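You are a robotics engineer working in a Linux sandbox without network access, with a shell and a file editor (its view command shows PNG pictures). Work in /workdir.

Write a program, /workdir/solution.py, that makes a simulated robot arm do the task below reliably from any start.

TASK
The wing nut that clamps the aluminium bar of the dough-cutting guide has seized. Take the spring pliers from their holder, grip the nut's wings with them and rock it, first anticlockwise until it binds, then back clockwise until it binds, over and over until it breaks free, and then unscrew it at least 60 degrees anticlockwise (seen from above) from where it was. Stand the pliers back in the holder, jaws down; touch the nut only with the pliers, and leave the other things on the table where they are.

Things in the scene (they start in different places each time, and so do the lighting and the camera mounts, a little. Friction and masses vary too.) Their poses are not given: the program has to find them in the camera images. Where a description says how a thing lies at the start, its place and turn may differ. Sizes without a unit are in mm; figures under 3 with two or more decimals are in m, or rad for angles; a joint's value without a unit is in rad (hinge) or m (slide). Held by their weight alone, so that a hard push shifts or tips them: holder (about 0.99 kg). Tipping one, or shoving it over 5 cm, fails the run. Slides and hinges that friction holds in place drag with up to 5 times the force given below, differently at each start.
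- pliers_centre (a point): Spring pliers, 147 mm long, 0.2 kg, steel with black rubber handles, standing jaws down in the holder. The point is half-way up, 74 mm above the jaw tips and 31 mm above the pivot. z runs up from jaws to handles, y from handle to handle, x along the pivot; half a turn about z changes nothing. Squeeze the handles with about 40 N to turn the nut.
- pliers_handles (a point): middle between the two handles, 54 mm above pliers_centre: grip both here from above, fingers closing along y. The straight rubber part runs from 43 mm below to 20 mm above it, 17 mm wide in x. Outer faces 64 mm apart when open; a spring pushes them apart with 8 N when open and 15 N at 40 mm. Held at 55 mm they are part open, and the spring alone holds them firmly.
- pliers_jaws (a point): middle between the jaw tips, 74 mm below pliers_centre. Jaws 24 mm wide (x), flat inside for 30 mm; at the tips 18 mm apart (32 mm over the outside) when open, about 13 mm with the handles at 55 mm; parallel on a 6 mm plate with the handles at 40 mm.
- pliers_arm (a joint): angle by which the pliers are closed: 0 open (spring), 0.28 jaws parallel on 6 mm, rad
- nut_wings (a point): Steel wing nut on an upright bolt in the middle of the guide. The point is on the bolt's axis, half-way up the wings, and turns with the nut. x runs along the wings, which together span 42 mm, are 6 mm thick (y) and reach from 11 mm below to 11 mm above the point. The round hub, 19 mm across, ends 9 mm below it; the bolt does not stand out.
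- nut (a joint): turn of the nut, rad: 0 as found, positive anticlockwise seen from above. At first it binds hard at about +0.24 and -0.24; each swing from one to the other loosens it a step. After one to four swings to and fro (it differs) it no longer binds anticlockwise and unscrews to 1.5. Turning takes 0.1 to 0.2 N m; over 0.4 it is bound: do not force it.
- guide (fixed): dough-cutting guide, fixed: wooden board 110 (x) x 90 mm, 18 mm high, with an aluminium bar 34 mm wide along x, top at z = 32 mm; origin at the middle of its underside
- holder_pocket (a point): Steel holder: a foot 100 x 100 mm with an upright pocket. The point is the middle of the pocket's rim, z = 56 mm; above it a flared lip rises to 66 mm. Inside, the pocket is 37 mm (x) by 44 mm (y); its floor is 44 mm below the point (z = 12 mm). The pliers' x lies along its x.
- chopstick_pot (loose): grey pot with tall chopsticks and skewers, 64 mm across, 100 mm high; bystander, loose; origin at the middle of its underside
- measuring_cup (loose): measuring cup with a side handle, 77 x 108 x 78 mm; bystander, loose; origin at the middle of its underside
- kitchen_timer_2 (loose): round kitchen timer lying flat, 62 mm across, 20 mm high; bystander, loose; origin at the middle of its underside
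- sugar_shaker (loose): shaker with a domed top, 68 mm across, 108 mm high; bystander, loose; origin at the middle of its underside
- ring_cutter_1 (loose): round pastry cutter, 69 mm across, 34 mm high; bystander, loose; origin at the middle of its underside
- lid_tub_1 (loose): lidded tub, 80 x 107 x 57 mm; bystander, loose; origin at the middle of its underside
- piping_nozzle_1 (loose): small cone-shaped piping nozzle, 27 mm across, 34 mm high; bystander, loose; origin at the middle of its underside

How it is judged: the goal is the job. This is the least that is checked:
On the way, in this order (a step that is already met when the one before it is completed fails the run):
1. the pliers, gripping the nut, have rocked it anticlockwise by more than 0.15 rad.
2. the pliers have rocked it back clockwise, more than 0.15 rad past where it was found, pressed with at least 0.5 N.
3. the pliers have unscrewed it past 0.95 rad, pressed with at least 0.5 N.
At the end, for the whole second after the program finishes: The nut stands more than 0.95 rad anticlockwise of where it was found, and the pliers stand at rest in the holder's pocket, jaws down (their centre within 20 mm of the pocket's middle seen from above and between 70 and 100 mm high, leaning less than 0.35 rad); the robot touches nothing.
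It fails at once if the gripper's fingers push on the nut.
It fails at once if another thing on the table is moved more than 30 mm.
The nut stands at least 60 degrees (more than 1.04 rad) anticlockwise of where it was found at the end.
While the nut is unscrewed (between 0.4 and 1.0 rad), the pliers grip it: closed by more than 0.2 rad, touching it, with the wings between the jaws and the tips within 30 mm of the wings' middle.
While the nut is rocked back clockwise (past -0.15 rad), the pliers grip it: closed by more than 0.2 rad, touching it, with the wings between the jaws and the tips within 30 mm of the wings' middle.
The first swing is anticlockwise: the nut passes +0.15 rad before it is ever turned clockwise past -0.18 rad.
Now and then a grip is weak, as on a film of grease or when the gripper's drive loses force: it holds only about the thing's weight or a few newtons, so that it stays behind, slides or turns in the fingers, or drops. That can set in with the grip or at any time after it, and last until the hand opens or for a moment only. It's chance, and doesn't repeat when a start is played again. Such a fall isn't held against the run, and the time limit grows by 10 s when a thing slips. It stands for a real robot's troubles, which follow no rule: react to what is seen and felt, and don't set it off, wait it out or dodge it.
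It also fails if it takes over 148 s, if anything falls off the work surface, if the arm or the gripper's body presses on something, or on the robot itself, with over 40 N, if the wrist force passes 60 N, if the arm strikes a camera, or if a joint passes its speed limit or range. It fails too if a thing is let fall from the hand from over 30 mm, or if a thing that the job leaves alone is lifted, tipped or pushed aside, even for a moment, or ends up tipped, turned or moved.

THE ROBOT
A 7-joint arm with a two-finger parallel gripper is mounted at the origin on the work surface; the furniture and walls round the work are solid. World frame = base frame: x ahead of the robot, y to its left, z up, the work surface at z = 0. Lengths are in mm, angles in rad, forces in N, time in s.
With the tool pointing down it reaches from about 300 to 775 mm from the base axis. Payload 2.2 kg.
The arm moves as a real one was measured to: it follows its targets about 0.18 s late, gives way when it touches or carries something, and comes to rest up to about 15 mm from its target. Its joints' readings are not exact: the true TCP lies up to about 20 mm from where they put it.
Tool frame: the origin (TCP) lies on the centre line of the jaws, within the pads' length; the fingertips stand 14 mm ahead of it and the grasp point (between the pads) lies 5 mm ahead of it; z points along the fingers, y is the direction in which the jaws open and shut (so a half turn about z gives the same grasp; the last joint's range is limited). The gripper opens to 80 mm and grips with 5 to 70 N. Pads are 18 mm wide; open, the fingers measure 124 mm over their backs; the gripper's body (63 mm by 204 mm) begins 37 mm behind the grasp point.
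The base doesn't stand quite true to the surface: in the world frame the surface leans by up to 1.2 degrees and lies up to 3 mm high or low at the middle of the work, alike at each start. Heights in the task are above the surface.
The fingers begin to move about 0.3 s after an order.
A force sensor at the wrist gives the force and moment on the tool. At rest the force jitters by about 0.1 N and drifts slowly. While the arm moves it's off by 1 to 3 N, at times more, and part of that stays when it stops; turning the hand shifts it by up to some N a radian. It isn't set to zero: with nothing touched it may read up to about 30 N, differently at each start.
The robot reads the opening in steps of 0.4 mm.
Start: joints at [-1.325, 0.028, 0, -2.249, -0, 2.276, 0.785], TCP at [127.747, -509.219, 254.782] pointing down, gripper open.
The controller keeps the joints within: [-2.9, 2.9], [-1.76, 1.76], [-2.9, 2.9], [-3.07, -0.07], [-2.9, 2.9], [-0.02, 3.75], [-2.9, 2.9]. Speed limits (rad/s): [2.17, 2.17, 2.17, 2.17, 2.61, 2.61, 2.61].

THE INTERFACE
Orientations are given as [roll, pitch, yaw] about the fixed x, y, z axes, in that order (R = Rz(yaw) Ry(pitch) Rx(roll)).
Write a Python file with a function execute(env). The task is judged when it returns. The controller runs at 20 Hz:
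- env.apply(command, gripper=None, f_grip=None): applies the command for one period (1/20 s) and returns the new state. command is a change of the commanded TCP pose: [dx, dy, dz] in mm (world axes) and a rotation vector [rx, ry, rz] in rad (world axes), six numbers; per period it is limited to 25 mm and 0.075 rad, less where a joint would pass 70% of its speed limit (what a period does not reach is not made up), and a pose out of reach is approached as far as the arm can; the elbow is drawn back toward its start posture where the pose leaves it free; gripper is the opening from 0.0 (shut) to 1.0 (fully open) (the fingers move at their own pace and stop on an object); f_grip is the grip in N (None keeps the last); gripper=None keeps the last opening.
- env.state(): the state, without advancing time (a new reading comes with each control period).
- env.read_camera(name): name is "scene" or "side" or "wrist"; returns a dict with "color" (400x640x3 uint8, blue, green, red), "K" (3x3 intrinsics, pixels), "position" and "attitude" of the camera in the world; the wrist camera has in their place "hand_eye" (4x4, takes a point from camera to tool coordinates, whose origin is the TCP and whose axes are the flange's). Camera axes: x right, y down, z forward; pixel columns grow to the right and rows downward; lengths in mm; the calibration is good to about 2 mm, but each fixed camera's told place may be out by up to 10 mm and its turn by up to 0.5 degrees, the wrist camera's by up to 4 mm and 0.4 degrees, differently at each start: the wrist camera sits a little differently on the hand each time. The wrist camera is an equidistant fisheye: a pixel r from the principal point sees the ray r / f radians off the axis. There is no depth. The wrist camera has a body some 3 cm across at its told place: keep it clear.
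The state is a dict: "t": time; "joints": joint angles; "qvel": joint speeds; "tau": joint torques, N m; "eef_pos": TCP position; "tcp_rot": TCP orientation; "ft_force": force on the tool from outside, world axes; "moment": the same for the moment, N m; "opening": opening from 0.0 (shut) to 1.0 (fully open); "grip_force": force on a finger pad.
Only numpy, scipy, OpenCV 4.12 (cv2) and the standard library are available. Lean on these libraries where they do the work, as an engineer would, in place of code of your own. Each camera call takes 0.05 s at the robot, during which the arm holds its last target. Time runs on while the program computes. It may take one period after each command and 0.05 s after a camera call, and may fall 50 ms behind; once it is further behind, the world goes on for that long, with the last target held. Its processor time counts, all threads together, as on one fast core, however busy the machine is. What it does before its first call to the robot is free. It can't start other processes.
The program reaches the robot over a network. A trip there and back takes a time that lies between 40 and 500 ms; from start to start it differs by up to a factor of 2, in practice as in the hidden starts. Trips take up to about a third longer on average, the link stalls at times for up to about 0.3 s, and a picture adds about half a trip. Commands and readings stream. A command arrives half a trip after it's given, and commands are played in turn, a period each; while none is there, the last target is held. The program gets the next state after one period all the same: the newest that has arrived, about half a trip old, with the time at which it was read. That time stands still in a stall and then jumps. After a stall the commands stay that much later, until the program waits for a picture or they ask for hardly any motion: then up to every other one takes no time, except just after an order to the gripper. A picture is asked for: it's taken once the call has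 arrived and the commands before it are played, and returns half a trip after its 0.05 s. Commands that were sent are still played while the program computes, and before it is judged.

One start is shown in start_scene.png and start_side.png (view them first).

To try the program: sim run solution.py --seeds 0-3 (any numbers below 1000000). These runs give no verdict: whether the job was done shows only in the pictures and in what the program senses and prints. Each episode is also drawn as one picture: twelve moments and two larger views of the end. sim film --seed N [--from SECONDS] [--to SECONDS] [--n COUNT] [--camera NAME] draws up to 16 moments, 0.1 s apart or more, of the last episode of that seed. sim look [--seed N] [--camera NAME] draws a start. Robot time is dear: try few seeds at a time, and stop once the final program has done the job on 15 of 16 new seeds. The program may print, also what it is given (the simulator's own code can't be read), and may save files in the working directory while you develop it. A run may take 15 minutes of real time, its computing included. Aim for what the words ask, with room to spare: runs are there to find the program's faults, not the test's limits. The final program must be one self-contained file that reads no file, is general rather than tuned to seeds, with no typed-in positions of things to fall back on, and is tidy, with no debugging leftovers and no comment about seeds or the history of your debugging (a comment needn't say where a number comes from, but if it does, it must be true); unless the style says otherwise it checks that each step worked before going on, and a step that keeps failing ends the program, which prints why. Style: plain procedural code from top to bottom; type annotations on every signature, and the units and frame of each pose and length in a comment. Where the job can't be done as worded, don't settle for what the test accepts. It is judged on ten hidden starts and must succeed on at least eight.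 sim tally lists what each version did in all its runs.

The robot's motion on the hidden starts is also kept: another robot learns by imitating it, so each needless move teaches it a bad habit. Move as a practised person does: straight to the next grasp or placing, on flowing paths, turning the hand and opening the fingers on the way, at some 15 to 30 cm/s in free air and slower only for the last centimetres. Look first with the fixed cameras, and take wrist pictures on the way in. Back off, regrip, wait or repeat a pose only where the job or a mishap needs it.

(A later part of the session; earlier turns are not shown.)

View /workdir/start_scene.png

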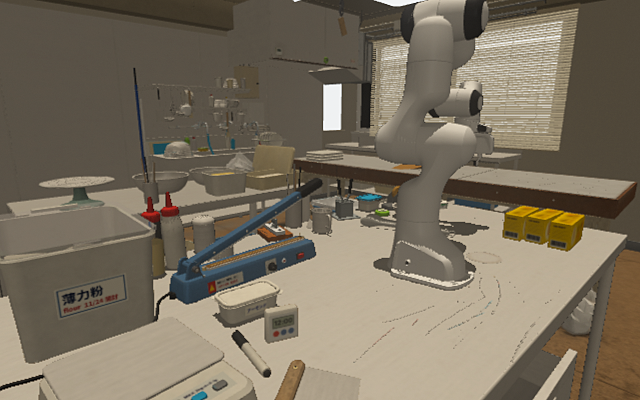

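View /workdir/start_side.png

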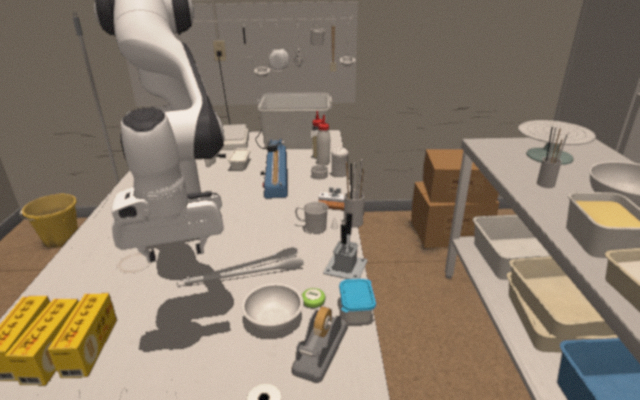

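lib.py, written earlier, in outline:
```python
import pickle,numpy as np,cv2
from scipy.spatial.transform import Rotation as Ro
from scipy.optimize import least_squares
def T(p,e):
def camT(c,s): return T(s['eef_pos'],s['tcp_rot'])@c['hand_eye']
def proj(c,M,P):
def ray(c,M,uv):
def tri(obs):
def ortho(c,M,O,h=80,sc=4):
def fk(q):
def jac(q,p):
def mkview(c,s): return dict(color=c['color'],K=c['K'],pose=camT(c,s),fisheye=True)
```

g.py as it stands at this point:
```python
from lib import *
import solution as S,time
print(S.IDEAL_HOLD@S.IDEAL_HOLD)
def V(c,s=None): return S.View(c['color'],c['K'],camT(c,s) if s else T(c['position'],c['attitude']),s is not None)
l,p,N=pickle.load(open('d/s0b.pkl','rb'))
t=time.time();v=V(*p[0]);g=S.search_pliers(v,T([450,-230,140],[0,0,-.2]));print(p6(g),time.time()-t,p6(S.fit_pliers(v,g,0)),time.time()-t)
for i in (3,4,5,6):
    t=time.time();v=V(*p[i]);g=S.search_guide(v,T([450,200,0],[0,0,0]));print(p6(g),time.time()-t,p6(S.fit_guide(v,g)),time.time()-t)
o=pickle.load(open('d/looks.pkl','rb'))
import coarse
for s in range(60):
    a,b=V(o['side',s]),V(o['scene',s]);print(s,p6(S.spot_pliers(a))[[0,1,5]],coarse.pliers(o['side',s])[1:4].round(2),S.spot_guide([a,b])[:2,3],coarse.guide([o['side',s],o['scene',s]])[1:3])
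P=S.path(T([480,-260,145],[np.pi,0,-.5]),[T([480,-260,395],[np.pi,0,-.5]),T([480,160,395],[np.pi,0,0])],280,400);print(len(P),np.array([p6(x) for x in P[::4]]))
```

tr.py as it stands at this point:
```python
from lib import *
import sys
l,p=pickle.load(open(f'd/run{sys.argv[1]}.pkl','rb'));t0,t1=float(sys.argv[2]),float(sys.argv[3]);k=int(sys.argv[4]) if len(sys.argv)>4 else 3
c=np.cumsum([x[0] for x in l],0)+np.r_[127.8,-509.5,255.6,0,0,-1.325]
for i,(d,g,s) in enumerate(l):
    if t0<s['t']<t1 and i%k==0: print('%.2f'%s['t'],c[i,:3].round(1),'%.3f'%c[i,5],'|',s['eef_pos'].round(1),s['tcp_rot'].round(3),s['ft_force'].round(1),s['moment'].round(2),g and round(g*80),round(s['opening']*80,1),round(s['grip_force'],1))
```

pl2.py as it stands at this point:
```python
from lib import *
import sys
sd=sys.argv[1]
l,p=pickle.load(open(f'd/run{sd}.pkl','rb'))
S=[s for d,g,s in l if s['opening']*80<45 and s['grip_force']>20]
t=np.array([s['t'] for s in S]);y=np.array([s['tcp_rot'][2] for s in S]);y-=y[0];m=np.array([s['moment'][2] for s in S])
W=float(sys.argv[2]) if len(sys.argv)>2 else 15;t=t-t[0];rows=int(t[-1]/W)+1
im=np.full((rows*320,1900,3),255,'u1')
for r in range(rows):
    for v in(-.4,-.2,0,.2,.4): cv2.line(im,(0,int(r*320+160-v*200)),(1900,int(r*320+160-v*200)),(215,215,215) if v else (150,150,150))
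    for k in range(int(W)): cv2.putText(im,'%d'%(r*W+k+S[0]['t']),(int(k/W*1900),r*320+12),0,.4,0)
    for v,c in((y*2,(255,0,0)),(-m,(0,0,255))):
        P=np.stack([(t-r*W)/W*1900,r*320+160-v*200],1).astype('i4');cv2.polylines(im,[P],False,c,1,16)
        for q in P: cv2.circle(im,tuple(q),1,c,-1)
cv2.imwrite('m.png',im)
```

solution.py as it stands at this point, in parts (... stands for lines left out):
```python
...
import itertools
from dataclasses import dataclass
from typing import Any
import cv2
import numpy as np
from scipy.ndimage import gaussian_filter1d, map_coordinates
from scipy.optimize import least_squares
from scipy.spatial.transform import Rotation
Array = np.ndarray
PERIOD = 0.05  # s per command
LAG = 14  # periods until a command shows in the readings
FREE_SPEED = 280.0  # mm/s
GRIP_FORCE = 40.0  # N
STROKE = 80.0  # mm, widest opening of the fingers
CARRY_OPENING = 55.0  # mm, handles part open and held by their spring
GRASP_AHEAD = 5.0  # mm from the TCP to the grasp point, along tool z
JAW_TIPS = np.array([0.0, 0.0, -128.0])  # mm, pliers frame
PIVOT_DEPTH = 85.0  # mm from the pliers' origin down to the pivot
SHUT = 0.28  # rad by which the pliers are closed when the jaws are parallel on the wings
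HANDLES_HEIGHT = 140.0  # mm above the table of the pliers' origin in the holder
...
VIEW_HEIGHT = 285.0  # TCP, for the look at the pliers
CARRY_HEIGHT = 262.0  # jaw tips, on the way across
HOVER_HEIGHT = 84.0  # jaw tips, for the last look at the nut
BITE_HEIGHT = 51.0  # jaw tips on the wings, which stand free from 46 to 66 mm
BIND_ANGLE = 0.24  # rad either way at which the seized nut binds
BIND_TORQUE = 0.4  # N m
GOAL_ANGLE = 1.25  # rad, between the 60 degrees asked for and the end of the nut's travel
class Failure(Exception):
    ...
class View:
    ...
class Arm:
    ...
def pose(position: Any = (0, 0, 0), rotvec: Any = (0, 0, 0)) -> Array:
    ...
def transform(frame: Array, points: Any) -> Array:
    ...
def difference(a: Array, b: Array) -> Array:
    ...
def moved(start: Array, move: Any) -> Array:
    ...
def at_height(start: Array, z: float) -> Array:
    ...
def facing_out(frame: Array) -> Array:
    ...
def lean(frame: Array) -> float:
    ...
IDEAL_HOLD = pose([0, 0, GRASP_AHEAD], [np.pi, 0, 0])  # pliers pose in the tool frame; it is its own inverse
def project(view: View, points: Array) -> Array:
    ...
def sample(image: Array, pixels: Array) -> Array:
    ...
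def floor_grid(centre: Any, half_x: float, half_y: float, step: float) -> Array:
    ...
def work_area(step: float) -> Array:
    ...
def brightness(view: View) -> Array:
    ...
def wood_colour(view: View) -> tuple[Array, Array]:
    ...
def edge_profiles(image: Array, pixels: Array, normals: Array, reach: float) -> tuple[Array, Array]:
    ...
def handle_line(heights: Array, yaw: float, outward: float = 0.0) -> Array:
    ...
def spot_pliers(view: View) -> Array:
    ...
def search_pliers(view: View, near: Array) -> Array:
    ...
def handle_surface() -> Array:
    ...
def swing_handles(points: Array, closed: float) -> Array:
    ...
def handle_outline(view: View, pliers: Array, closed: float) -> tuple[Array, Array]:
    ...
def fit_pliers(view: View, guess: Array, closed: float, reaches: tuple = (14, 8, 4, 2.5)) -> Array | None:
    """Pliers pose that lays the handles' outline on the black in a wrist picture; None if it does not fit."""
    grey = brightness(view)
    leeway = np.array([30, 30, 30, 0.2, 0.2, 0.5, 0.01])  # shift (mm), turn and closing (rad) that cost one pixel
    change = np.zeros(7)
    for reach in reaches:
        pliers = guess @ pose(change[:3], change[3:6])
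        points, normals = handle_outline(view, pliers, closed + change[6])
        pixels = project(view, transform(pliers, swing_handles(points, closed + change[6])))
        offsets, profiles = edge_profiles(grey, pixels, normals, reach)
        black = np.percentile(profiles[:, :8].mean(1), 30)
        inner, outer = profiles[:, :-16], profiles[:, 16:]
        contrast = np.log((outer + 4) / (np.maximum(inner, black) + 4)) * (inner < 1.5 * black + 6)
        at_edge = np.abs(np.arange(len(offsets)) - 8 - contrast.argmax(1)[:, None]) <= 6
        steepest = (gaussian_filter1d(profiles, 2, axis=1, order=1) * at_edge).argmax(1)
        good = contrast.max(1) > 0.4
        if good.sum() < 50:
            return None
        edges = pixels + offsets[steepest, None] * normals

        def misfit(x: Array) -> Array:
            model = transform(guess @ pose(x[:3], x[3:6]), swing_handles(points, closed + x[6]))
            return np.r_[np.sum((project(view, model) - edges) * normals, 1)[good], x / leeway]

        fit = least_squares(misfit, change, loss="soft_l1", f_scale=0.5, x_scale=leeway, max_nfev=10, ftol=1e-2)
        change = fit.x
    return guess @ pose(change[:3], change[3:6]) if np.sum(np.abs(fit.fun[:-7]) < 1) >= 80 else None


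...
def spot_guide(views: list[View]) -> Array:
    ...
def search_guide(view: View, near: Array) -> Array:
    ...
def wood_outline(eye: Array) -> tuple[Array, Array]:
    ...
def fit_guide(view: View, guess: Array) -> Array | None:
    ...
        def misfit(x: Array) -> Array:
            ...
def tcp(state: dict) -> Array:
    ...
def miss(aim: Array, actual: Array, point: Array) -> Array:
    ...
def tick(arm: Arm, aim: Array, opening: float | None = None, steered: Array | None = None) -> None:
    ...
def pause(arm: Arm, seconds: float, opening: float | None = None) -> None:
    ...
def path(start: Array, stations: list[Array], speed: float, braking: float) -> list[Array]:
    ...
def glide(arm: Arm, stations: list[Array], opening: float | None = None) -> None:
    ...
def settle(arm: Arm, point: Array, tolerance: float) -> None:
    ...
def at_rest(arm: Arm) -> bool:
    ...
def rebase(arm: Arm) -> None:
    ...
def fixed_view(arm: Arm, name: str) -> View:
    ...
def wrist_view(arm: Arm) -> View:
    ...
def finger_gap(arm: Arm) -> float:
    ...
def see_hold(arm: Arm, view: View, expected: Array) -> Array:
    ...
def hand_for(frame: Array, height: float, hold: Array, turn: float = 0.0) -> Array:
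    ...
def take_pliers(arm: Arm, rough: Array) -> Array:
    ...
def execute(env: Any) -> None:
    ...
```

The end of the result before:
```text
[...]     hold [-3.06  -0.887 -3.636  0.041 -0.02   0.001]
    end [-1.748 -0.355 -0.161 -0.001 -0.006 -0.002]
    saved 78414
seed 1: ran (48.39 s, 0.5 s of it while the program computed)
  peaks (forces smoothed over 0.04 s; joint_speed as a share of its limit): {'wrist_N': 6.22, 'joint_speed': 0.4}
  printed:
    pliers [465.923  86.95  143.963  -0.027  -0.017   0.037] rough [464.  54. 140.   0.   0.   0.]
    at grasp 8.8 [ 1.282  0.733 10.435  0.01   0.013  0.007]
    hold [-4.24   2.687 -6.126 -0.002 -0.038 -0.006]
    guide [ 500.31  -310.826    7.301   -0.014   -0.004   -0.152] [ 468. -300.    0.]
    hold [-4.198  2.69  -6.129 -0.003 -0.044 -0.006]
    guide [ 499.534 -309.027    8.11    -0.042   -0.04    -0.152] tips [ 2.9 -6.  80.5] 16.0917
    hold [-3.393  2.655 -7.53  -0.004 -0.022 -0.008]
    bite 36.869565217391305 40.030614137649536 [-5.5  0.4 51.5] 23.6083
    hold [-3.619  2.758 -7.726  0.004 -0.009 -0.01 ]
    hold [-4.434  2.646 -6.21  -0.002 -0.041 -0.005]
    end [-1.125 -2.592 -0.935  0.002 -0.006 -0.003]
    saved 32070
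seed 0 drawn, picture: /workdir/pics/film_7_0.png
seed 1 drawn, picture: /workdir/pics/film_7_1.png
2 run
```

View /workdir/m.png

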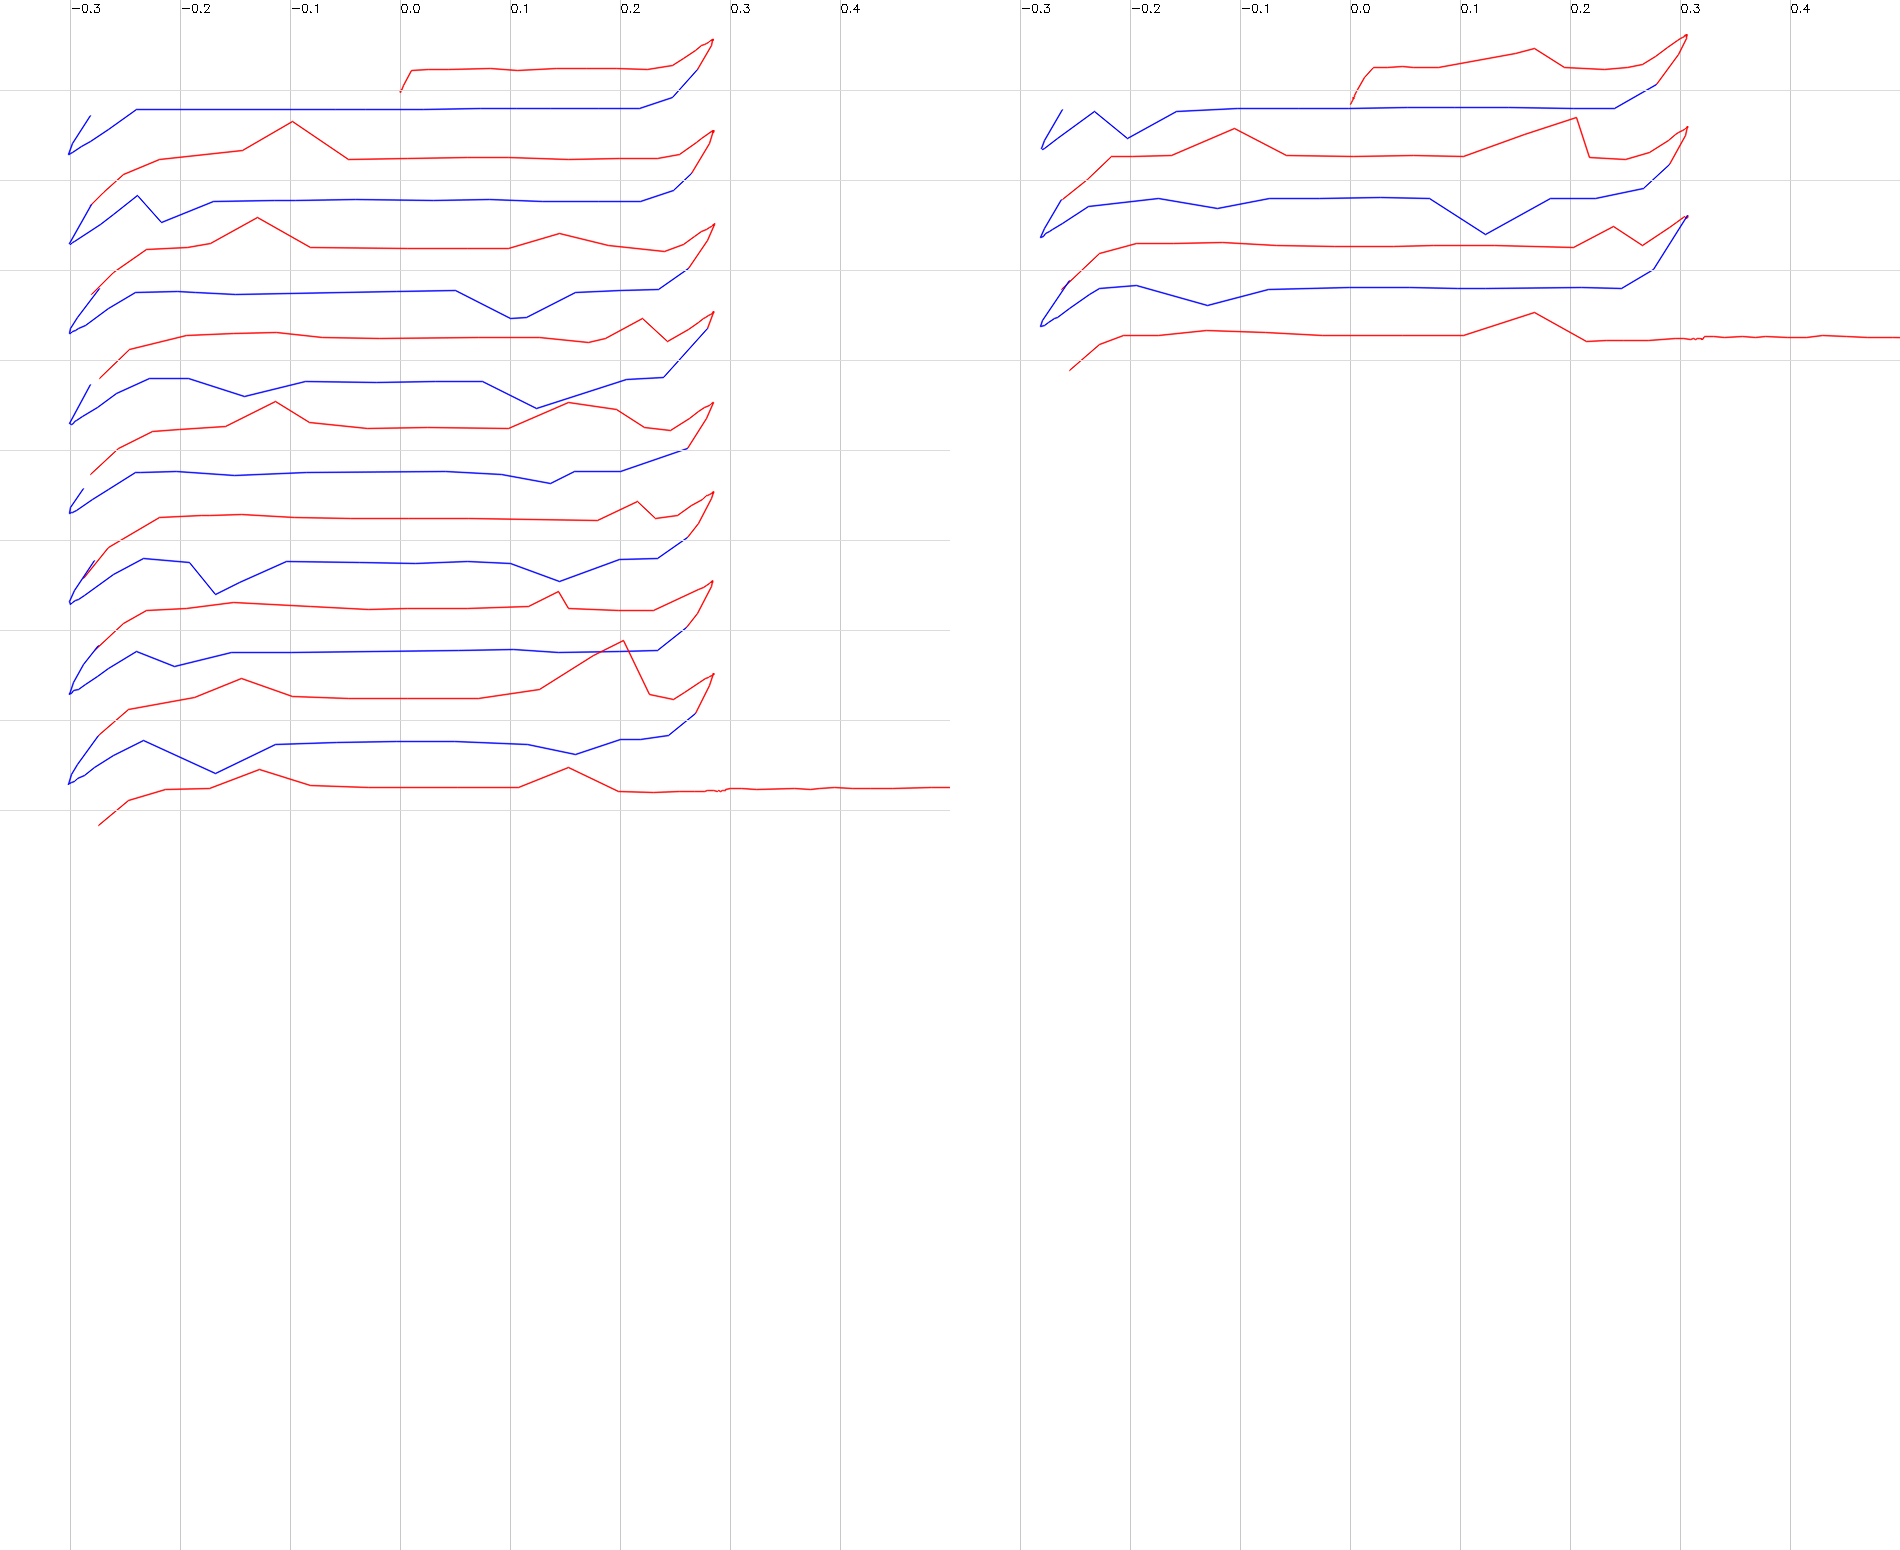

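```bash
cd /workdir; sed -i 's/0.2, 0.2, 0.5, 0.01\])/0.2, 0.2, 0.5, 0.2])/' solution.py; cat > g.py <<'E'
from lib import *
import solution as S,time
def V(c,s=None): return S.View(c['color'],c['K'],camT(c,s) if s else T(c['position'],c['attitude']),s is not None)
for sd in (0,1):
    l,p=pickle.load(open(f'd/run{sd}.pkl','rb'));g=None;print(p[2][1]['hand_eye'][:3,3])
    for n,c,s in p[4:9]:
        E=T(s['eef_pos'],s['tcp_rot']);v=V(c,s);gap=s['opening']*80
        f=S.fit_pliers(v,E@S.IDEAL_HOLD,min(.28,.28*(64-gap)/24));h=S.IDEAL_HOLD@np.linalg.inv(E)@f
        if g is None: g=S.search_guide(v,T([*E[:2,3],0],[0,0,0]))
        G=S.fit_guide(v,g)
        print(round(gap,1),p6(h),S.transform(h,S.JAW_TIPS).round(1),None if G is None else (p6(G),S.transform(np.linalg.inv(G)@f,S.JAW_TIPS).round(1)))
E
python3 g.py; python3 tr.py 0 24 30 1 | cut -c1-150 | awk 'NR%2' ; python3 tr.py 1 32 42 4
```

```text
[ 69.396 -10.267 -77.613]
55.3 [-3.2   -0.9   -3.8    0.04  -0.021  0.002] [  -0.5    4.3 -131.6] (array([504.2  , 186.9  ,  -1.2  ,  -0.002,  -0.004,   0.323]), array([-58.3,  10.7, 252.9]))
55.3 [-3.2   -0.9   -3.8    0.04  -0.023  0.001] [  -0.2    4.2 -131.6] (array([502.1  , 185.4  ,  -1.4  ,  -0.007,  -0.052,   0.333]), array([ 5.2,  2.6, 81. ]))
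37.2 [-3.8   -1.4   -6.5    0.053 -0.025 -0.002] [  -0.6    5.4 -134.3] (array([501.1  , 187.6  ,  -0.7  ,   0.002,  -0.018,   0.331]), array([-5.9,  0.7, 49.2]))
37.2 [-3.8   -1.3   -6.4    0.056 -0.014 -0.004] [  -2.     5.9 -134.2] (array([504.   , 185.4  ,  -1.4  ,  -0.012,  -0.005,   0.339]), array([-3. , -4.6, 48.6]))
55.3 [-3.    -0.9   -3.5    0.04  -0.018  0.002] [  -0.6    4.3 -131.4] None
[ 69.396 -10.271 -77.615]
55.3 [-4.1    2.7   -6.    -0.003 -0.036 -0.006] [   0.6    2.4 -133.9] (array([ 500.3  , -310.8  ,    7.3  ,   -0.013,   -0.003,   -0.153]), array([-36.3,   4.4, 242.5]))
55.3 [-3.8    2.7   -5.8   -0.002 -0.038 -0.007] [   1.     2.4 -133.7] (array([ 499.5  , -309.   ,    8.   ,   -0.043,   -0.035,   -0.154]), array([ 2.4, -5.8, 80.9]))
36.9 [-3.4    2.6   -7.6   -0.004 -0.021 -0.008] [  -0.7    2.2 -135.5] (array([ 500.2  , -308.8  ,    9.   ,   -0.046,   -0.022,   -0.148]), array([-6.9, -0. , 50.5]))
36.9 [-3.7    2.7   -7.8    0.004 -0.01  -0.01 ] [  -2.5    3.3 -135.8] (array([ 498.3  , -313.4  ,    8.   ,   -0.037,   -0.002,   -0.141]), array([-3.2, -5. , 50.6]))
55.3 [-4.2    2.7   -6.    -0.002 -0.038 -0.005] [   0.6    2.4 -133.9] None
24.02 [490.2 187.5 189.3] 0.380 | [490.8 189.1 187.8] [ 3.075 -0.023  0.332] [-1.1  3.1 -7.4] [0.2  0.26 0.  ] None 37.2 39.5
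24.06 [490.1 187.7 189.3] 0.438 | [490.7 189.1 187.8] [ 3.075 -0.023  0.332] [-1.1  3.  -7.4] [0.2  0.26 0.  ] None 37.2 39.5
24.06 [489.9 187.8 189.3] 0.495 | [490.7 189.1 187.8] [ 3.075 -0.023  0.332] [-1.1  3.  -7.4] [0.2  0.26 0.  ] None 37.2 39.5
24.32 [489.7 188.  189.3] 0.552 | [490.7 189.1 187.7] [ 3.075 -0.023  0.332] [-1.1  3.1 -7.4] [0.2  0.27 0.01] None 37.2 39.5
24.43 [489.6 188.1 189.3] 0.610 | [490.8 189.1 187.8] [ 3.075 -0.023  0.332] [-1.   3.  -7.4] [0.19 0.26 0.  ] None 37.2 39.5
24.51 [489.4 188.2 189.3] 0.667 | [490.8 189.2 187.8] [ 3.075 -0.023  0.332] [-1.1  3.  -7.3] [0.2  0.27 0.  ] None 37.2 39.5
24.61 [489.4 188.2 189.3] 0.667 | [490.8 189.1 187.8] [ 3.075 -0.023  0.332] [-1.   3.1 -7.3] [0.2  0.26 0.  ] None 37.2 39.5
24.67 [489.4 188.2 189.3] 0.667 | [490.7 189.2 187.8] [ 3.075 -0.023  0.332] [-1.2  2.8 -7.5] [0.1  0.24 0.  ] None 37.2 39.4
24.77 [489.4 188.2 189.3] 0.667 | [490.7 189.5 187.8] [ 3.073 -0.023  0.341] [-1.4  2.6 -9.1] [ 0.16  0.19 -0.19] None 37.2 39.5
24.88 [489.4 188.2 189.3] 0.667 | [490.8 189.6 187.9] [ 3.069 -0.021  0.375] [-1.3  2.7 -9. ] [ 0.14  0.21 -0.2 ] None 37.2 39.5
25.01 [489.4 188.2 189.3] 0.667 | [491.1 189.7 187.8] [ 3.065 -0.019  0.438] [-1.2  0.9 -8.3] [-0.01  0.18 -0.2 ] None 37.2 39.5
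25.12 [489.4 188.2 189.3] 0.667 | [491.4 189.6 187.9] [ 3.062 -0.016  0.5  ] [-1.5  1.2 -8.3] [ 0.02  0.3  -0.22] None 37.2 39.5
25.23 [489.4 188.2 189.3] 0.667 | [491.7 189.6 187.8] [ 3.059 -0.014  0.555] [-0.7  0.1 -7.2] [-0.08  0.34 -0.21] None 37.2 39.6
25.31 [489.4 188.2 189.3] 0.667 | [491.9 189.7 187.9] [ 3.058 -0.012  0.589] [-1.2  1.  -7.1] [-0.09  0.28 -0.32] None 37.2 39.6
25.41 [489.4 188.2 189.3] 0.667 | [492.  189.8 187.9] [ 3.058 -0.012  0.605] [-0.7  1.2 -7.6] [-0.09  0.24 -0.44] None 37.2 39.6
25.46 [489.4 188.2 189.3] 0.667 | [492.  189.8 187.9] [ 3.058 -0.012  0.609] [-0.8  1.  -7.8] [-0.1   0.22 -0.46] None 37.2 39.6
25.56 [489.4 188.2 189.3] 0.667 | [492.  189.8 187.9] [ 3.058 -0.012  0.613] [-0.9  0.8 -7.6] [-0.1   0.23 -0.49] None 37.2 39.6
25.71 [489.4 188.2 189.3] 0.667 | [492.  189.8 187.9] [ 3.058 -0.012  0.615] [-1.   0.7 -7.4] [-0.11  0.22 -0.5 ] None 37.2 39.6
25.81 [489.7 188.  189.3] 0.552 | [492.1 189.8 187.9] [ 3.058 -0.012  0.615] [-0.9  0.8 -7.3] [-0.11  0.22 -0.5 ] None 37.2 39.6
25.91 [490.1 187.7 189.3] 0.438 | [492.  189.8 187.8] [ 3.058 -0.012  0.615] [-1.   0.8 -7.3] [-0.11  0.23 -0.5 ] None 37.2 39.6
26.02 [490.4 187.4 189.4] 0.323 | [492.1 189.8 187.9] [ 3.058 -0.012  0.615] [-0.9  0.7 -7.3] [-0.11  0.23 -0.5 ] None 37.2 39.6
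26.12 [490.6 187.  189.4] 0.208 | [492.  189.8 187.9] [ 3.058 -0.012  0.615] [-0.9  0.7 -7.2] [-0.1   0.22 -0.5 ] None 37.2 39.6
26.22 [490.8 186.6 189.4] 0.093 | [492.  189.8 187.9] [ 3.058 -0.012  0.615] [-1.   0.8 -7.3] [-0.11  0.23 -0.5 ] None 37.2 39.6
26.32 [491.  186.2 189.4] -0.021 | [492.  189.8 187.8] [ 3.058 -0.012  0.615] [-0.9  0.7 -7.3] [-0.11  0.23 -0.5 ] None 37.2 39.6
26.43 [491.  186.2 189.4] -0.021 | [492.  189.8 187.8] [ 3.058 -0.012  0.615] [-1.   0.8 -7.3] [-0.06  0.25 -0.5 ] None 37.2 39.6
26.52 [491.  186.2 189.4] -0.021 | [492.2 189.3 187.9] [ 3.058 -0.013  0.602] [-2.4  3.1 -6.8] [ 0.45  0.74 -0.2 ] None 37.2 39.8
26.62 [491.  186.2 189.4] -0.021 | [492.2 189.3 187.9] [ 3.058 -0.017  0.549] [-3.8  3.1 -6.5] [0.46 0.98 0.19] None 37.2 39.9
26.73 [491.  186.2 189.4] -0.021 | [492.  189.8 187.9] [ 3.059 -0.024  0.468] [-3.9  2.6 -6.4] [0.55 1.07 0.19] None 37.2 39.9
26.79 [490.9 186.4 189.4] 0.036 | [491.8 190.2 187.8] [ 3.06  -0.029  0.404] [-4.5  3.8 -5.9] [0.64 1.08 0.19] None 37.2 39.9
26.89 [490.7 186.8 189.4] 0.151 | [491.5 190.5 187.8] [ 3.065 -0.036  0.299] [-3.4  5.3 -4.8] [0.68 1.05 0.19] None 37.2 39.8
26.92 [490.5 187.2 189.4] 0.265 | [491.4 190.6 187.7] [ 3.067 -0.038  0.272] [-3.3  5.  -4.7] [0.68 1.04 0.2 ] None 37.2 39.8
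26.92 [490.2 187.5 189.3] 0.380 | [491.4 190.6 187.7] [ 3.067 -0.038  0.272] [-3.3  5.  -4.7] [0.68 1.04 0.2 ] None 37.2 39.8
27.15 [489.9 187.8 189.3] 0.495 | [490.6 190.9 187.5] [ 3.081 -0.047  0.066] [-2.2  4.5 -4.7] [0.63 0.87 0.39] None 37.2 39.7
27.26 [489.6 188.1 189.3] 0.610 | [490.5 191.  187.5] [ 3.082 -0.048  0.042] [-2.1  5.4 -5.5] [0.72 0.92 0.57] None 37.2 39.8
27.43 [489.4 188.2 189.3] 0.667 | [490.5 191.  187.5] [ 3.083 -0.049  0.031] [-2.3  5.3 -5.2] [0.74 0.94 0.63] None 37.2 39.8
27.52 [489.4 188.2 189.3] 0.667 | [490.5 191.  187.5] [ 3.083 -0.049  0.03 ] [-2.3  5.4 -5. ] [0.74 0.94 0.64] None 37.2 39.8
27.62 [489.4 188.2 189.3] 0.667 | [490.4 191.2 187.5] [ 3.082 -0.048  0.033] [-2.3  4.5 -4.6] [0.44 0.9  0.54] None 37.2 39.7
27.69 [489.4 188.2 189.3] 0.667 | [490.3 191.3 187.5] [ 3.081 -0.047  0.061] [-1.7  4.2 -5.8] [0.47 0.62 0.13] None 37.2 39.6
27.77 [489.4 188.2 189.3] 0.667 | [490.3 191.3 187.5] [ 3.079 -0.044  0.112] [-1.3  4.3 -5.5] [ 0.37  0.4  -0.21] None 37.2 39.5
27.92 [489.4 188.2 189.3] 0.667 | [490.4 191.2 187.5] [ 3.073 -0.036  0.233] [ 0.1  1.9 -7.6] [ 0.06  0.13 -0.59] None 37.2 39.5
28.02 [489.4 188.2 189.3] 0.667 | [490.6 190.7 187.5] [ 3.067 -0.029  0.337] [ 0.8  2.4 -9.2] [ 0.12  0.1  -0.21] None 37.2 39.5
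28.10 [489.4 188.2 189.3] 0.667 | [490.8 190.4 187.5] [ 3.062 -0.023  0.429] [ 0.6  1.4 -9.1] [-0.01  0.06 -0.22] None 37.2 39.5
28.20 [489.4 188.2 189.3] 0.667 | [491.3 190.2 187.5] [ 3.057 -0.017  0.53 ] [-1.1  1.2 -8.7] [-0.05  0.17 -0.21] None 37.2 39.6
28.31 [489.4 188.2 189.3] 0.667 | [491.6 189.8 187.5] [ 3.056 -0.014  0.585] [-0.9  1.3 -8.4] [ 0.03  0.23 -0.25] None 37.2 39.6
28.42 [489.4 188.2 189.3] 0.667 | [491.6 189.9 187.5] [ 3.056 -0.012  0.605] [-0.8  1.1 -8.2] [ 0.    0.16 -0.41] None 37.2 39.6
28.42 [489.4 188.2 189.3] 0.667 | [491.6 189.9 187.5] [ 3.056 -0.012  0.605] [-0.8  1.1 -8.2] [ 0.    0.16 -0.41] None 37.2 39.6
28.42 [489.6 188.1 189.3] 0.610 | [491.6 189.9 187.5] [ 3.056 -0.012  0.605] [-0.8  1.1 -8.2] [ 0.    0.16 -0.41] None 37.2 39.6
28.68 [489.9 187.8 189.3] 0.495 | [491.7 189.9 187.5] [ 3.056 -0.012  0.615] [-0.2  1.  -8.5] [-0.01  0.13 -0.48] None 37.2 39.6
28.77 [490.2 187.5 189.3] 0.380 | [491.7 189.9 187.5] [ 3.056 -0.012  0.615] [-0.3  1.2 -8.6] [-0.01  0.14 -0.49] None 37.2 39.6
28.88 [490.5 187.2 189.4] 0.265 | [491.7 189.9 187.5] [ 3.056 -0.012  0.615] [-0.3  1.1 -8.6] [-0.01  0.14 -0.49] None 37.2 39.6
29.00 [490.7 186.8 189.4] 0.151 | [491.7 189.9 187.5] [ 3.056 -0.012  0.616] [-0.1  1.1 -8.5] [-0.02  0.14 -0.49] None 37.2 39.6
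29.11 [490.9 186.4 189.4] 0.036 | [491.7 189.9 187.5] [ 3.056 -0.012  0.616] [-0.3  1.1 -8.5] [-0.01  0.13 -0.49] None 37.2 39.6
29.19 [491.  186.2 189.4] -0.021 | [491.7 189.9 187.5] [ 3.056 -0.012  0.616] [-0.3  1.  -8.5] [-0.01  0.14 -0.49] None 37.2 39.6
29.32 [491.  186.2 189.4] -0.021 | [491.7 189.9 187.5] [ 3.056 -0.012  0.616] [-0.2  1.  -8.5] [-0.01  0.14 -0.49] None 37.2 39.6
29.42 [491.  186.2 189.4] -0.021 | [491.7 189.9 187.5] [ 3.056 -0.012  0.616] [-0.2  1.1 -8.5] [-0.01  0.15 -0.49] None 37.2 39.6
29.52 [491.  186.2 189.4] -0.021 | [491.7 189.8 187.5] [ 3.056 -0.014  0.596] [-2.   2.3 -7.7] [ 0.07  0.46 -0.07] None 37.2 39.6
29.60 [491.  186.2 189.4] -0.021 | [491.8 189.6 187.5] [ 3.057 -0.018  0.549] [-2.8  2.3 -8.7] [0.21 0.72 0.21] None 37.2 39.7
29.71 [490.8 186.6 189.4] 0.093 | [491.7 189.7 187.5] [ 3.058 -0.025  0.461] [-3.2  4.1 -8.1] [0.81 1.11 0.22] None 37.2 40.0
29.81 [490.6 187.  189.4] 0.208 | [491.3 190.3 187.4] [ 3.062 -0.032  0.362] [-3.3  5.1 -5.4] [0.64 1.   0.2 ] None 37.2 39.9
29.93 [490.4 187.4 189.4] 0.323 | [491.1 190.6 187.4] [ 3.07  -0.041  0.236] [-2.2  5.4 -5.4] [0.74 0.98 0.21] None 37.2 39.8
29.99 [490.1 187.7 189.3] 0.438 | [490.9 190.7 187.4] [ 3.076 -0.044  0.161] [-2.5  6.5 -5.4] [0.81 0.91 0.21] None 37.2 39.8
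32.07 [ 488.5 -306.6  200.6] -0.493 | [ 492.4 -304.9  199.5] [ 3.107 -0.007 -0.038] [ 0.8 -0.4 -2.7] [0.67 0.23 0.18] None 36.9 40.0
32.25 [ 489.1 -306.3  200.6] -0.378 | [ 492.5 -304.5  199.4] [ 3.118 -0.016 -0.235] [-0.6 -0.3 -0.5] [0.78 0.36 0.19] None 36.9 40.0
32.43 [ 489.9 -305.4  200.6] -0.149 | [ 492.6 -304.   199.4] [ 3.128 -0.02  -0.398] [ 1.2  0.1 -3.1] [0.62 0.12 0.25] None 36.9 40.0
32.60 [ 490.6 -304.3  200.6] 0.081 | [ 492.7 -303.9  199.4] [ 3.128 -0.021 -0.436] [ 1.3 -1.3 -2.7] [0.58 0.11 0.52] None 36.9 40.0
32.83 [ 490.8 -303.8  200.5] 0.195 | [ 492.7 -303.8  199.4] [ 3.128 -0.021 -0.441] [ 0.9 -1.6 -2. ] [0.45 0.18 0.5 ] None 36.9 40.0
33.03 [ 490.8 -303.8  200.5] 0.195 | [ 492.9 -303.6  199.4] [ 3.126 -0.019 -0.336] [-0.3 -2.8 -2.4] [-0.26  0.42 -0.24] None 36.9 40.1
33.26 [ 490.8 -303.8  200.5] 0.195 | [ 492.7 -303.8  199.3] [ 3.113 -0.011 -0.114] [ 1.8 -3.8 -1.8] [-0.47  0.3  -0.24] None 36.9 40.0
33.44 [ 490.8 -303.8  200.5] 0.195 | [ 492.7 -304.4  199.3] [ 3.104 -0.002  0.072] [ 0.9 -3.8 -4.2] [-0.58  0.11 -0.2 ] None 36.9 40.0
33.66 [ 490.8 -303.8  200.5] 0.195 | [ 492.7 -304.7  199.4] [ 3.103 -0.     0.142] [ 1.1 -3.9 -4.9] [-0.63  0.09 -0.22] None 36.9 40.0
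33.85 [ 490.8 -303.8  200.5] 0.195 | [ 492.7 -304.8  199.4] [3.102 0.    0.155] [ 1.2 -4.2 -5. ] [-0.67  0.11 -0.21] None 36.9 40.0
34.06 [ 490.9 -303.5  200.5] 0.242 | [ 492.7 -304.8  199.4] [3.102 0.    0.157] [ 1.1 -4.4 -5. ] [-0.68  0.11 -0.21] None 36.9 40.0
34.23 [ 491.  -303.   200.5] 0.334 | [ 492.7 -304.8  199.4] [3.102 0.    0.158] [ 1.  -4.4 -5.1] [-0.69  0.11 -0.21] None 36.9 40.0
34.45 [ 491.1 -302.5  200.5] 0.427 | [ 492.7 -304.8  199.4] [3.102 0.    0.159] [ 1.  -4.4 -5. ] [-0.69  0.12 -0.21] None 36.9 40.0
34.66 [ 491.1 -302.   200.5] 0.519 | [ 492.7 -304.8  199.4] [3.102 0.    0.169] [ 1.1 -4.3 -4.7] [-0.66  0.13 -0.24] None 36.9 40.0
34.81 [ 491.1 -301.5  200.5] 0.612 | [ 492.9 -305.   199.4] [3.1   0.003 0.216] [ 0.6 -4.2 -4.4] [-0.59  0.15 -0.23] None 36.9 40.0
34.98 [ 491.  -301.   200.4] 0.705 | [ 493.2 -304.9  199.3] [3.096 0.007 0.29 ] [ 0.2 -4.7 -3.1] [-0.62  0.25 -0.23] None 36.9 40.0
35.25 [ 490.9 -300.5  200.4] 0.797 | [ 493.6 -305.2  199.4] [3.093 0.014 0.411] [-0.3 -4.8 -3.3] [-0.55  0.37 -0.24] None 36.9 40.0
35.44 [ 490.8 -300.1  200.4] 0.890 | [ 493.8 -305.3  199.3] [3.091 0.019 0.499] [-0.4 -3.4 -1.6] [-0.53  0.47 -0.23] None 36.9 40.0
35.66 [ 490.6 -299.6  200.4] 0.982 | [ 494.3 -305.4  199.3] [3.089 0.025 0.599] [-0.9 -4.1 -1.2] [-0.49  0.58 -0.23] None 36.9 40.0
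35.84 [ 490.3 -299.2  200.3] 1.075 | [ 494.6 -305.5  199.3] [3.088 0.029 0.684] [-1.2 -3.3 -0.7] [-0.47  0.69 -0.23] None 36.9 40.0
36.02 [ 490.2 -299.1  200.3] 1.098 | [ 494.9 -305.4  199.3] [3.088 0.034 0.769] [-1.5 -4.2 -1.1] [-0.49  0.67 -0.23] None 36.9 40.0
37.09 [ 490.2 -299.1  200.3] 1.098 | [ 495.  -305.4  199.3] [3.085 0.051 1.059] [-0.8 -4.7 -0.5] [-0.61  0.61 -0.22] 55 36.9 40.0
37.28 [ 490.2 -299.1  200.3] 1.098 | [ 495.  -305.4  199.2] [3.085 0.051 1.06 ] [-0.9 -4.6 -0.6] [-0.61  0.62 -0.22] 55 36.9 40.0
37.48 [ 490.2 -299.1  200.3] 1.098 | [ 495.  -305.4  199.2] [3.085 0.051 1.06 ] [-0.8 -4.6 -0.7] [-0.62  0.61 -0.23] 55 36.9 40.0
37.70 [ 490.2 -299.1  200.3] 1.098 | [ 495.  -305.4  199.2] [3.085 0.051 1.06 ] [-0.8 -4.6 -0.7] [-0.62  0.61 -0.22] 55 36.9 40.0
37.91 [ 492.1 -298.7  210.4] 1.099 | [ 494.8 -304.9  198.5] [3.085 0.051 1.063] [ 0.7 -1.7 -3.6] [ 0.   -0.13 -0.02] None 43.5 12.6
38.06 [ 493.8 -298.3  247.8] 1.099 | [ 495.  -301.9  196.5] [3.085 0.05  1.068] [ 0.4 -1.6 -4.5] [-0.08 -0.14 -0.02] None 54.2 9.9
38.32 [ 494.9 -298.1  302.6] 1.099 | [ 495.6 -300.8  196.1] [3.084 0.05  1.071] [ 0.7 -2.3 -4.1] [-0.09 -0.11 -0.03] None 55.3 9.7
38.48 [ 495.6 -296.5  357.7] 1.096 | [ 496.1 -300.2  196.8] [3.083 0.05  1.072] [ 0.  -1.7 -4.7] [ 0.06  0.1  -0.02] None 55.3 9.6
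38.71 [ 493.8 -268.   394.2] 1.018 | [ 496.2 -297.6  218.3] [3.083 0.054 1.075] [-0.6 -1.2 -5.2] [ 0.13  0.1  -0.02] None 55.3 9.5
38.91 [ 490.4 -222.3  397.1] 0.894 | [ 497.4 -298.   271.1] [3.082 0.065 1.076] [-0.9 -1.6 -5.6] [ 0.11  0.06 -0.02] None 55.3 9.5
39.10 [ 487.  -176.6  398.2] 0.770 | [ 496.4 -297.5  329.5] [3.079 0.075 1.074] [-0.2 -0.2 -4. ] [ 0.09  0.05 -0.01] None 55.3 9.6
39.28 [ 483.5 -130.9  399.3] 0.645 | [ 494.3 -287.5  375.4] [3.081 0.077 1.059] [-1.5 -3.2 -2.3] [-0.1   0.08 -0.01] None 55.3 9.6
39.50 [479.9 -85.2 400.5] 0.521 | [ 498.  -245.3  395.4] [3.087 0.069 0.964] [ 0.4 -1.2 -3.4] [ 0.07  0.03 -0.01] None 55.3 9.6
39.70 [476.3 -39.4 401.6] 0.396 | [ 500.8 -197.3  394.4] [3.094 0.065 0.851] [-0.  -0.6 -4.5] [ 0.13 -0.02 -0.02] None 55.3 9.6
39.85 [472.7   6.3 402.7] 0.272 | [ 499.1 -162.3  393.9] [3.098 0.061 0.759] [-1.1 -1.6 -3.8] [ 0.1  -0.01 -0.02] None 55.3 9.6
40.08 [469.1  52.  403.2] 0.147 | [ 494.2 -108.2  395.9] [3.099 0.055 0.615] [-0.8 -3.1 -5.6] [ 0.09 -0.02 -0.03] None 55.3 9.6
40.30 [466.7  87.7 377.4] 0.048 | [489.4 -62.2 397.3] [3.1   0.05  0.492] [ 2.  -1.8 -3.6] [ 0.07 -0.03 -0.04] None 55.3 9.6
40.49 [467.5  89.2 322.2] 0.040 | [485.6 -19.8 397.9] [3.103 0.044 0.375] [ 1.  -2.2 -4.9] [ 0.08 -0.04 -0.04] None 55.3 9.6
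40.69 [468.3  88.  276.3] 0.040 | [481.5  27.1 398.7] [3.106 0.039 0.253] [ 0.1 -2.8 -5.5] [ 0.08 -0.05 -0.04] None 55.3 9.6
40.90 [468.9  87.2 246.1] 0.040 | [474.8  73.2 392.9] [3.107 0.039 0.132] [ 0.8  0.5 -1.3] [ 0.25 -0.04 -0.06] None 55.3 9.6
41.06 [469.1  86.8 231.6] 0.040 | [469.7  90.  365.6] [3.104 0.035 0.086] [ 1.3  0.7 -1.8] [ 0.23 -0.01 -0.04] None 55.3 9.6
41.29 [469.1  86.7 230. ] 0.040 | [468.8  90.  300.6] [3.122 0.042 0.059] [ 3.3 -2.3 -3.9] [ 0.07 -0.09 -0.03] None 55.3 9.5
```

```bash
cd /workdir; for s in $(seq 12 59); do f=$(sim look --seed $s --camera wrist | awk '{print $2}'); mv $f looks/wrist_$s.png; done
cat > g.py <<'E'
from lib import *
c0=pickle.load(open('c0.pkl','rb'))['wrist'];C=[]
for sd in (0,1): print(pickle.load(open(f'd/run{sd}.pkl','rb'))[1][2][1]['K'][[0,0,1],[0,2,2]])
ims=[]
for s in range(60):
    im=cv2.imread(f'looks/wrist_{s}.png');g=cv2.GaussianBlur(im.astype('f4').mean(2),(0,0),1.);row=[]
    for u,v in((226,313),(473,305)):
        w=g[v-45:v+46,u-45:u+46];pad=np.median(w[37:54,37:54]);
        m=cv2.morphologyEx((w<1.35*pad+3).astype('u1'),cv2.MORPH_OPEN,np.ones((7,7)))
        n,lab,st,ce=cv2.connectedComponentsWithStats(m);j=lab[45,45];row+=[*(ce[j]+[u-45,v-45]),st[j,4],pad]
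        ims.append(np.where(lab==j,255,w*1.5).clip(0,255).astype('u1'))
    C.append(row)
C=np.array(C);print(C[:12].round(1));print(C.mean(0),C.std(0),C.min(0),C.max(0))
M=c0['hand_eye'];P=[]
for k in (0,4):
    r=ray(c0,M,C[:,k:k+2].mean(0));P.append(M[:3,3]+r*(5-M[2,3])/r[2])
print(P);P=np.array(P);X=[]
for row in C:
    def f(x): N=M.copy();N[:3,3]+=x;return (proj(c0,N,P)-[row[:2],row[4:6]]).ravel()
    r=least_squares(f,np.zeros(3));X.append([*r.x,np.abs(r.fun).max()])
X=np.array(X);print(X[:6],X.std(0),abs(X).max(0))
cv2.imwrite('m.png',np.vstack([np.hstack(ims[i*20:i*20+20]) for i in range(6)]))
E
python3 g.py
```

View /workdir/m.png

```text
[309.707 321.135 194.866]
[309.707 321.135 194.866]
[[ 226.1  313.1 1926.    19.   472.9  306.  1879.    17.4]
 [ 217.1  305.2 1461.    13.5  463.5  305.6 2018.    33.5]
 [ 225.   311.1 1882.    19.5  468.5  306.8 1833.    16.4]
 [ 221.3  307.9 1974.    18.6  472.2  302.5 1953.    17.8]
 [ 224.3  299.7 1943.    26.7  467.5  294.  1916.    27.4]
 [ 224.9  296.6 2025.    19.9  471.9  292.3 1944.    18.2]
 [ 223.4  310.8 2059.    15.8  472.1  298.1 1254.     7.7]
 [ 218.3  307.  1923.     9.7  468.3  302.1 1923.    11. ]
 [ 220.9  299.4 1131.    11.3  466.7  305.3 1952.    19.2]
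 [ 225.2  308.3 2067.    31.1  474.6  302.7 1989.    22.6]
 [ 218.6  307.3 1811.    14.   460.8  303.3 1862.    18.6]
 [ 226.5  307.2 1690.    21.5  468.8  305.6 1816.    17.1]]
[ 222.025  303.88  1794.983   19.412  469.026  300.408 1944.717   20.05 ] [  3.811   5.582 327.949   8.076   4.01    4.693 594.595   6.249] [ 210.7    294.216 1118.       9.734  460.482  290.224 1191.       7.704] [ 229.061  314.856 2679.      44.866  477.516  310.129 6258.      38.556]
[array([  0.808, -44.944,   5.   ]), array([ 0.178, 44.24 ,  5.   ])]
[[ 2.174 -1.621  1.704  1.236]
 [ 1.344  2.125  0.169  1.517]
 [ 3.133 -0.594  0.098  0.156]
 [-0.232 -0.383  2.149  0.761]
 [-0.577 -0.313 -2.458  1.241]
 [-2.499 -1.164 -1.328  0.359]] [1.881 1.357 1.721 1.371] [3.177 3.202 4.398 4.536]
```

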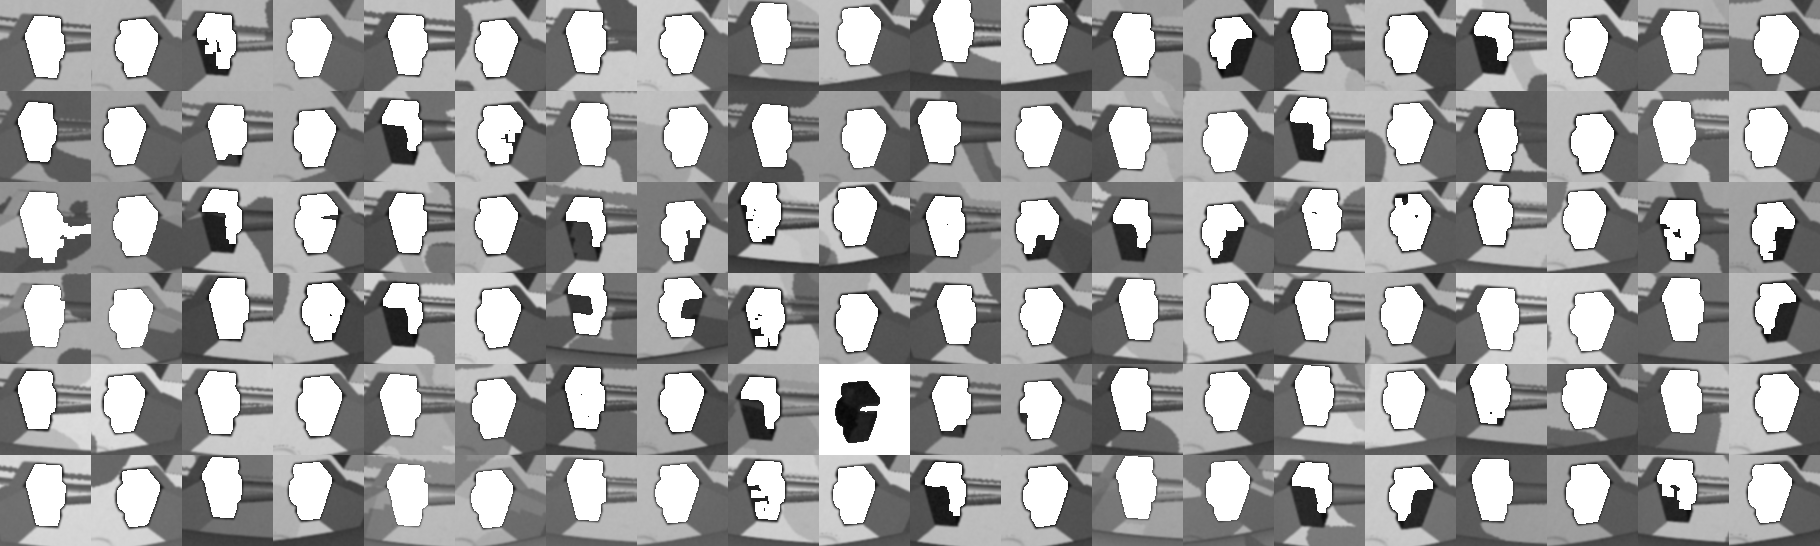

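```bash
cd /workdir; python3 - <<'E'
s=open('g.py').read()
s=s.replace("((226,313),(473,305))","((222,305),(469,301))")
s=s.replace("w=g[v-45:v+46,u-45:u+46];pad=np.median(w[37:54,37:54]);","w=g[v-45:v+46,u-35:u+36];pad=np.sort(w.ravel())[1950]")
s=s.replace("(w<1.35*pad+3)","(w<pad)").replace("j=lab[45,45]","j=1+st[1:,4].argmax()").replace("[u-45,v-45]","[u-35,v-45]")
open('g.py','w').write(s)
E
python3 g.py | tail -12
```

```text
 [ 218.1  308.3 1935.    24.9  466.6  305.1 1920.    25. ]
 [ 225.4  308.6 1929.    35.9  474.3  302.7 1934.    29.9]
 [ 218.6  307.6 1931.    32.7  460.8  303.3 1911.    35.6]
 [ 226.8  309.8 1924.    41.   469.   305.9 1934.    39.2]]
[ 221.632  305.212 1883.45    30.375  468.933  300.747 1887.217   29.982] [ 3.957  4.994 83.846  8.296  4.016  4.723 72.421  6.681] [ 211.755  294.981 1596.      16.607  460.616  291.907 1624.      16.83 ] [ 228.925  314.889 1941.      55.925  477.829  310.084 1942.      44.633]
[array([  0.171, -45.203,   5.   ]), array([ 0.018, 44.244,  5.   ])]
[[ 1.989 -1.719  1.475  0.682]
 [ 1.412  2.355  0.952  0.228]
 [ 2.892 -0.683 -0.092  0.46 ]
 [-0.366 -0.52   1.792  0.287]
 [-0.744 -0.401 -2.753  0.714]
 [-2.73  -1.288 -1.766  0.353]] [1.824 1.43  1.623 0.388] [3.27  2.936 3.199 1.833]
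```

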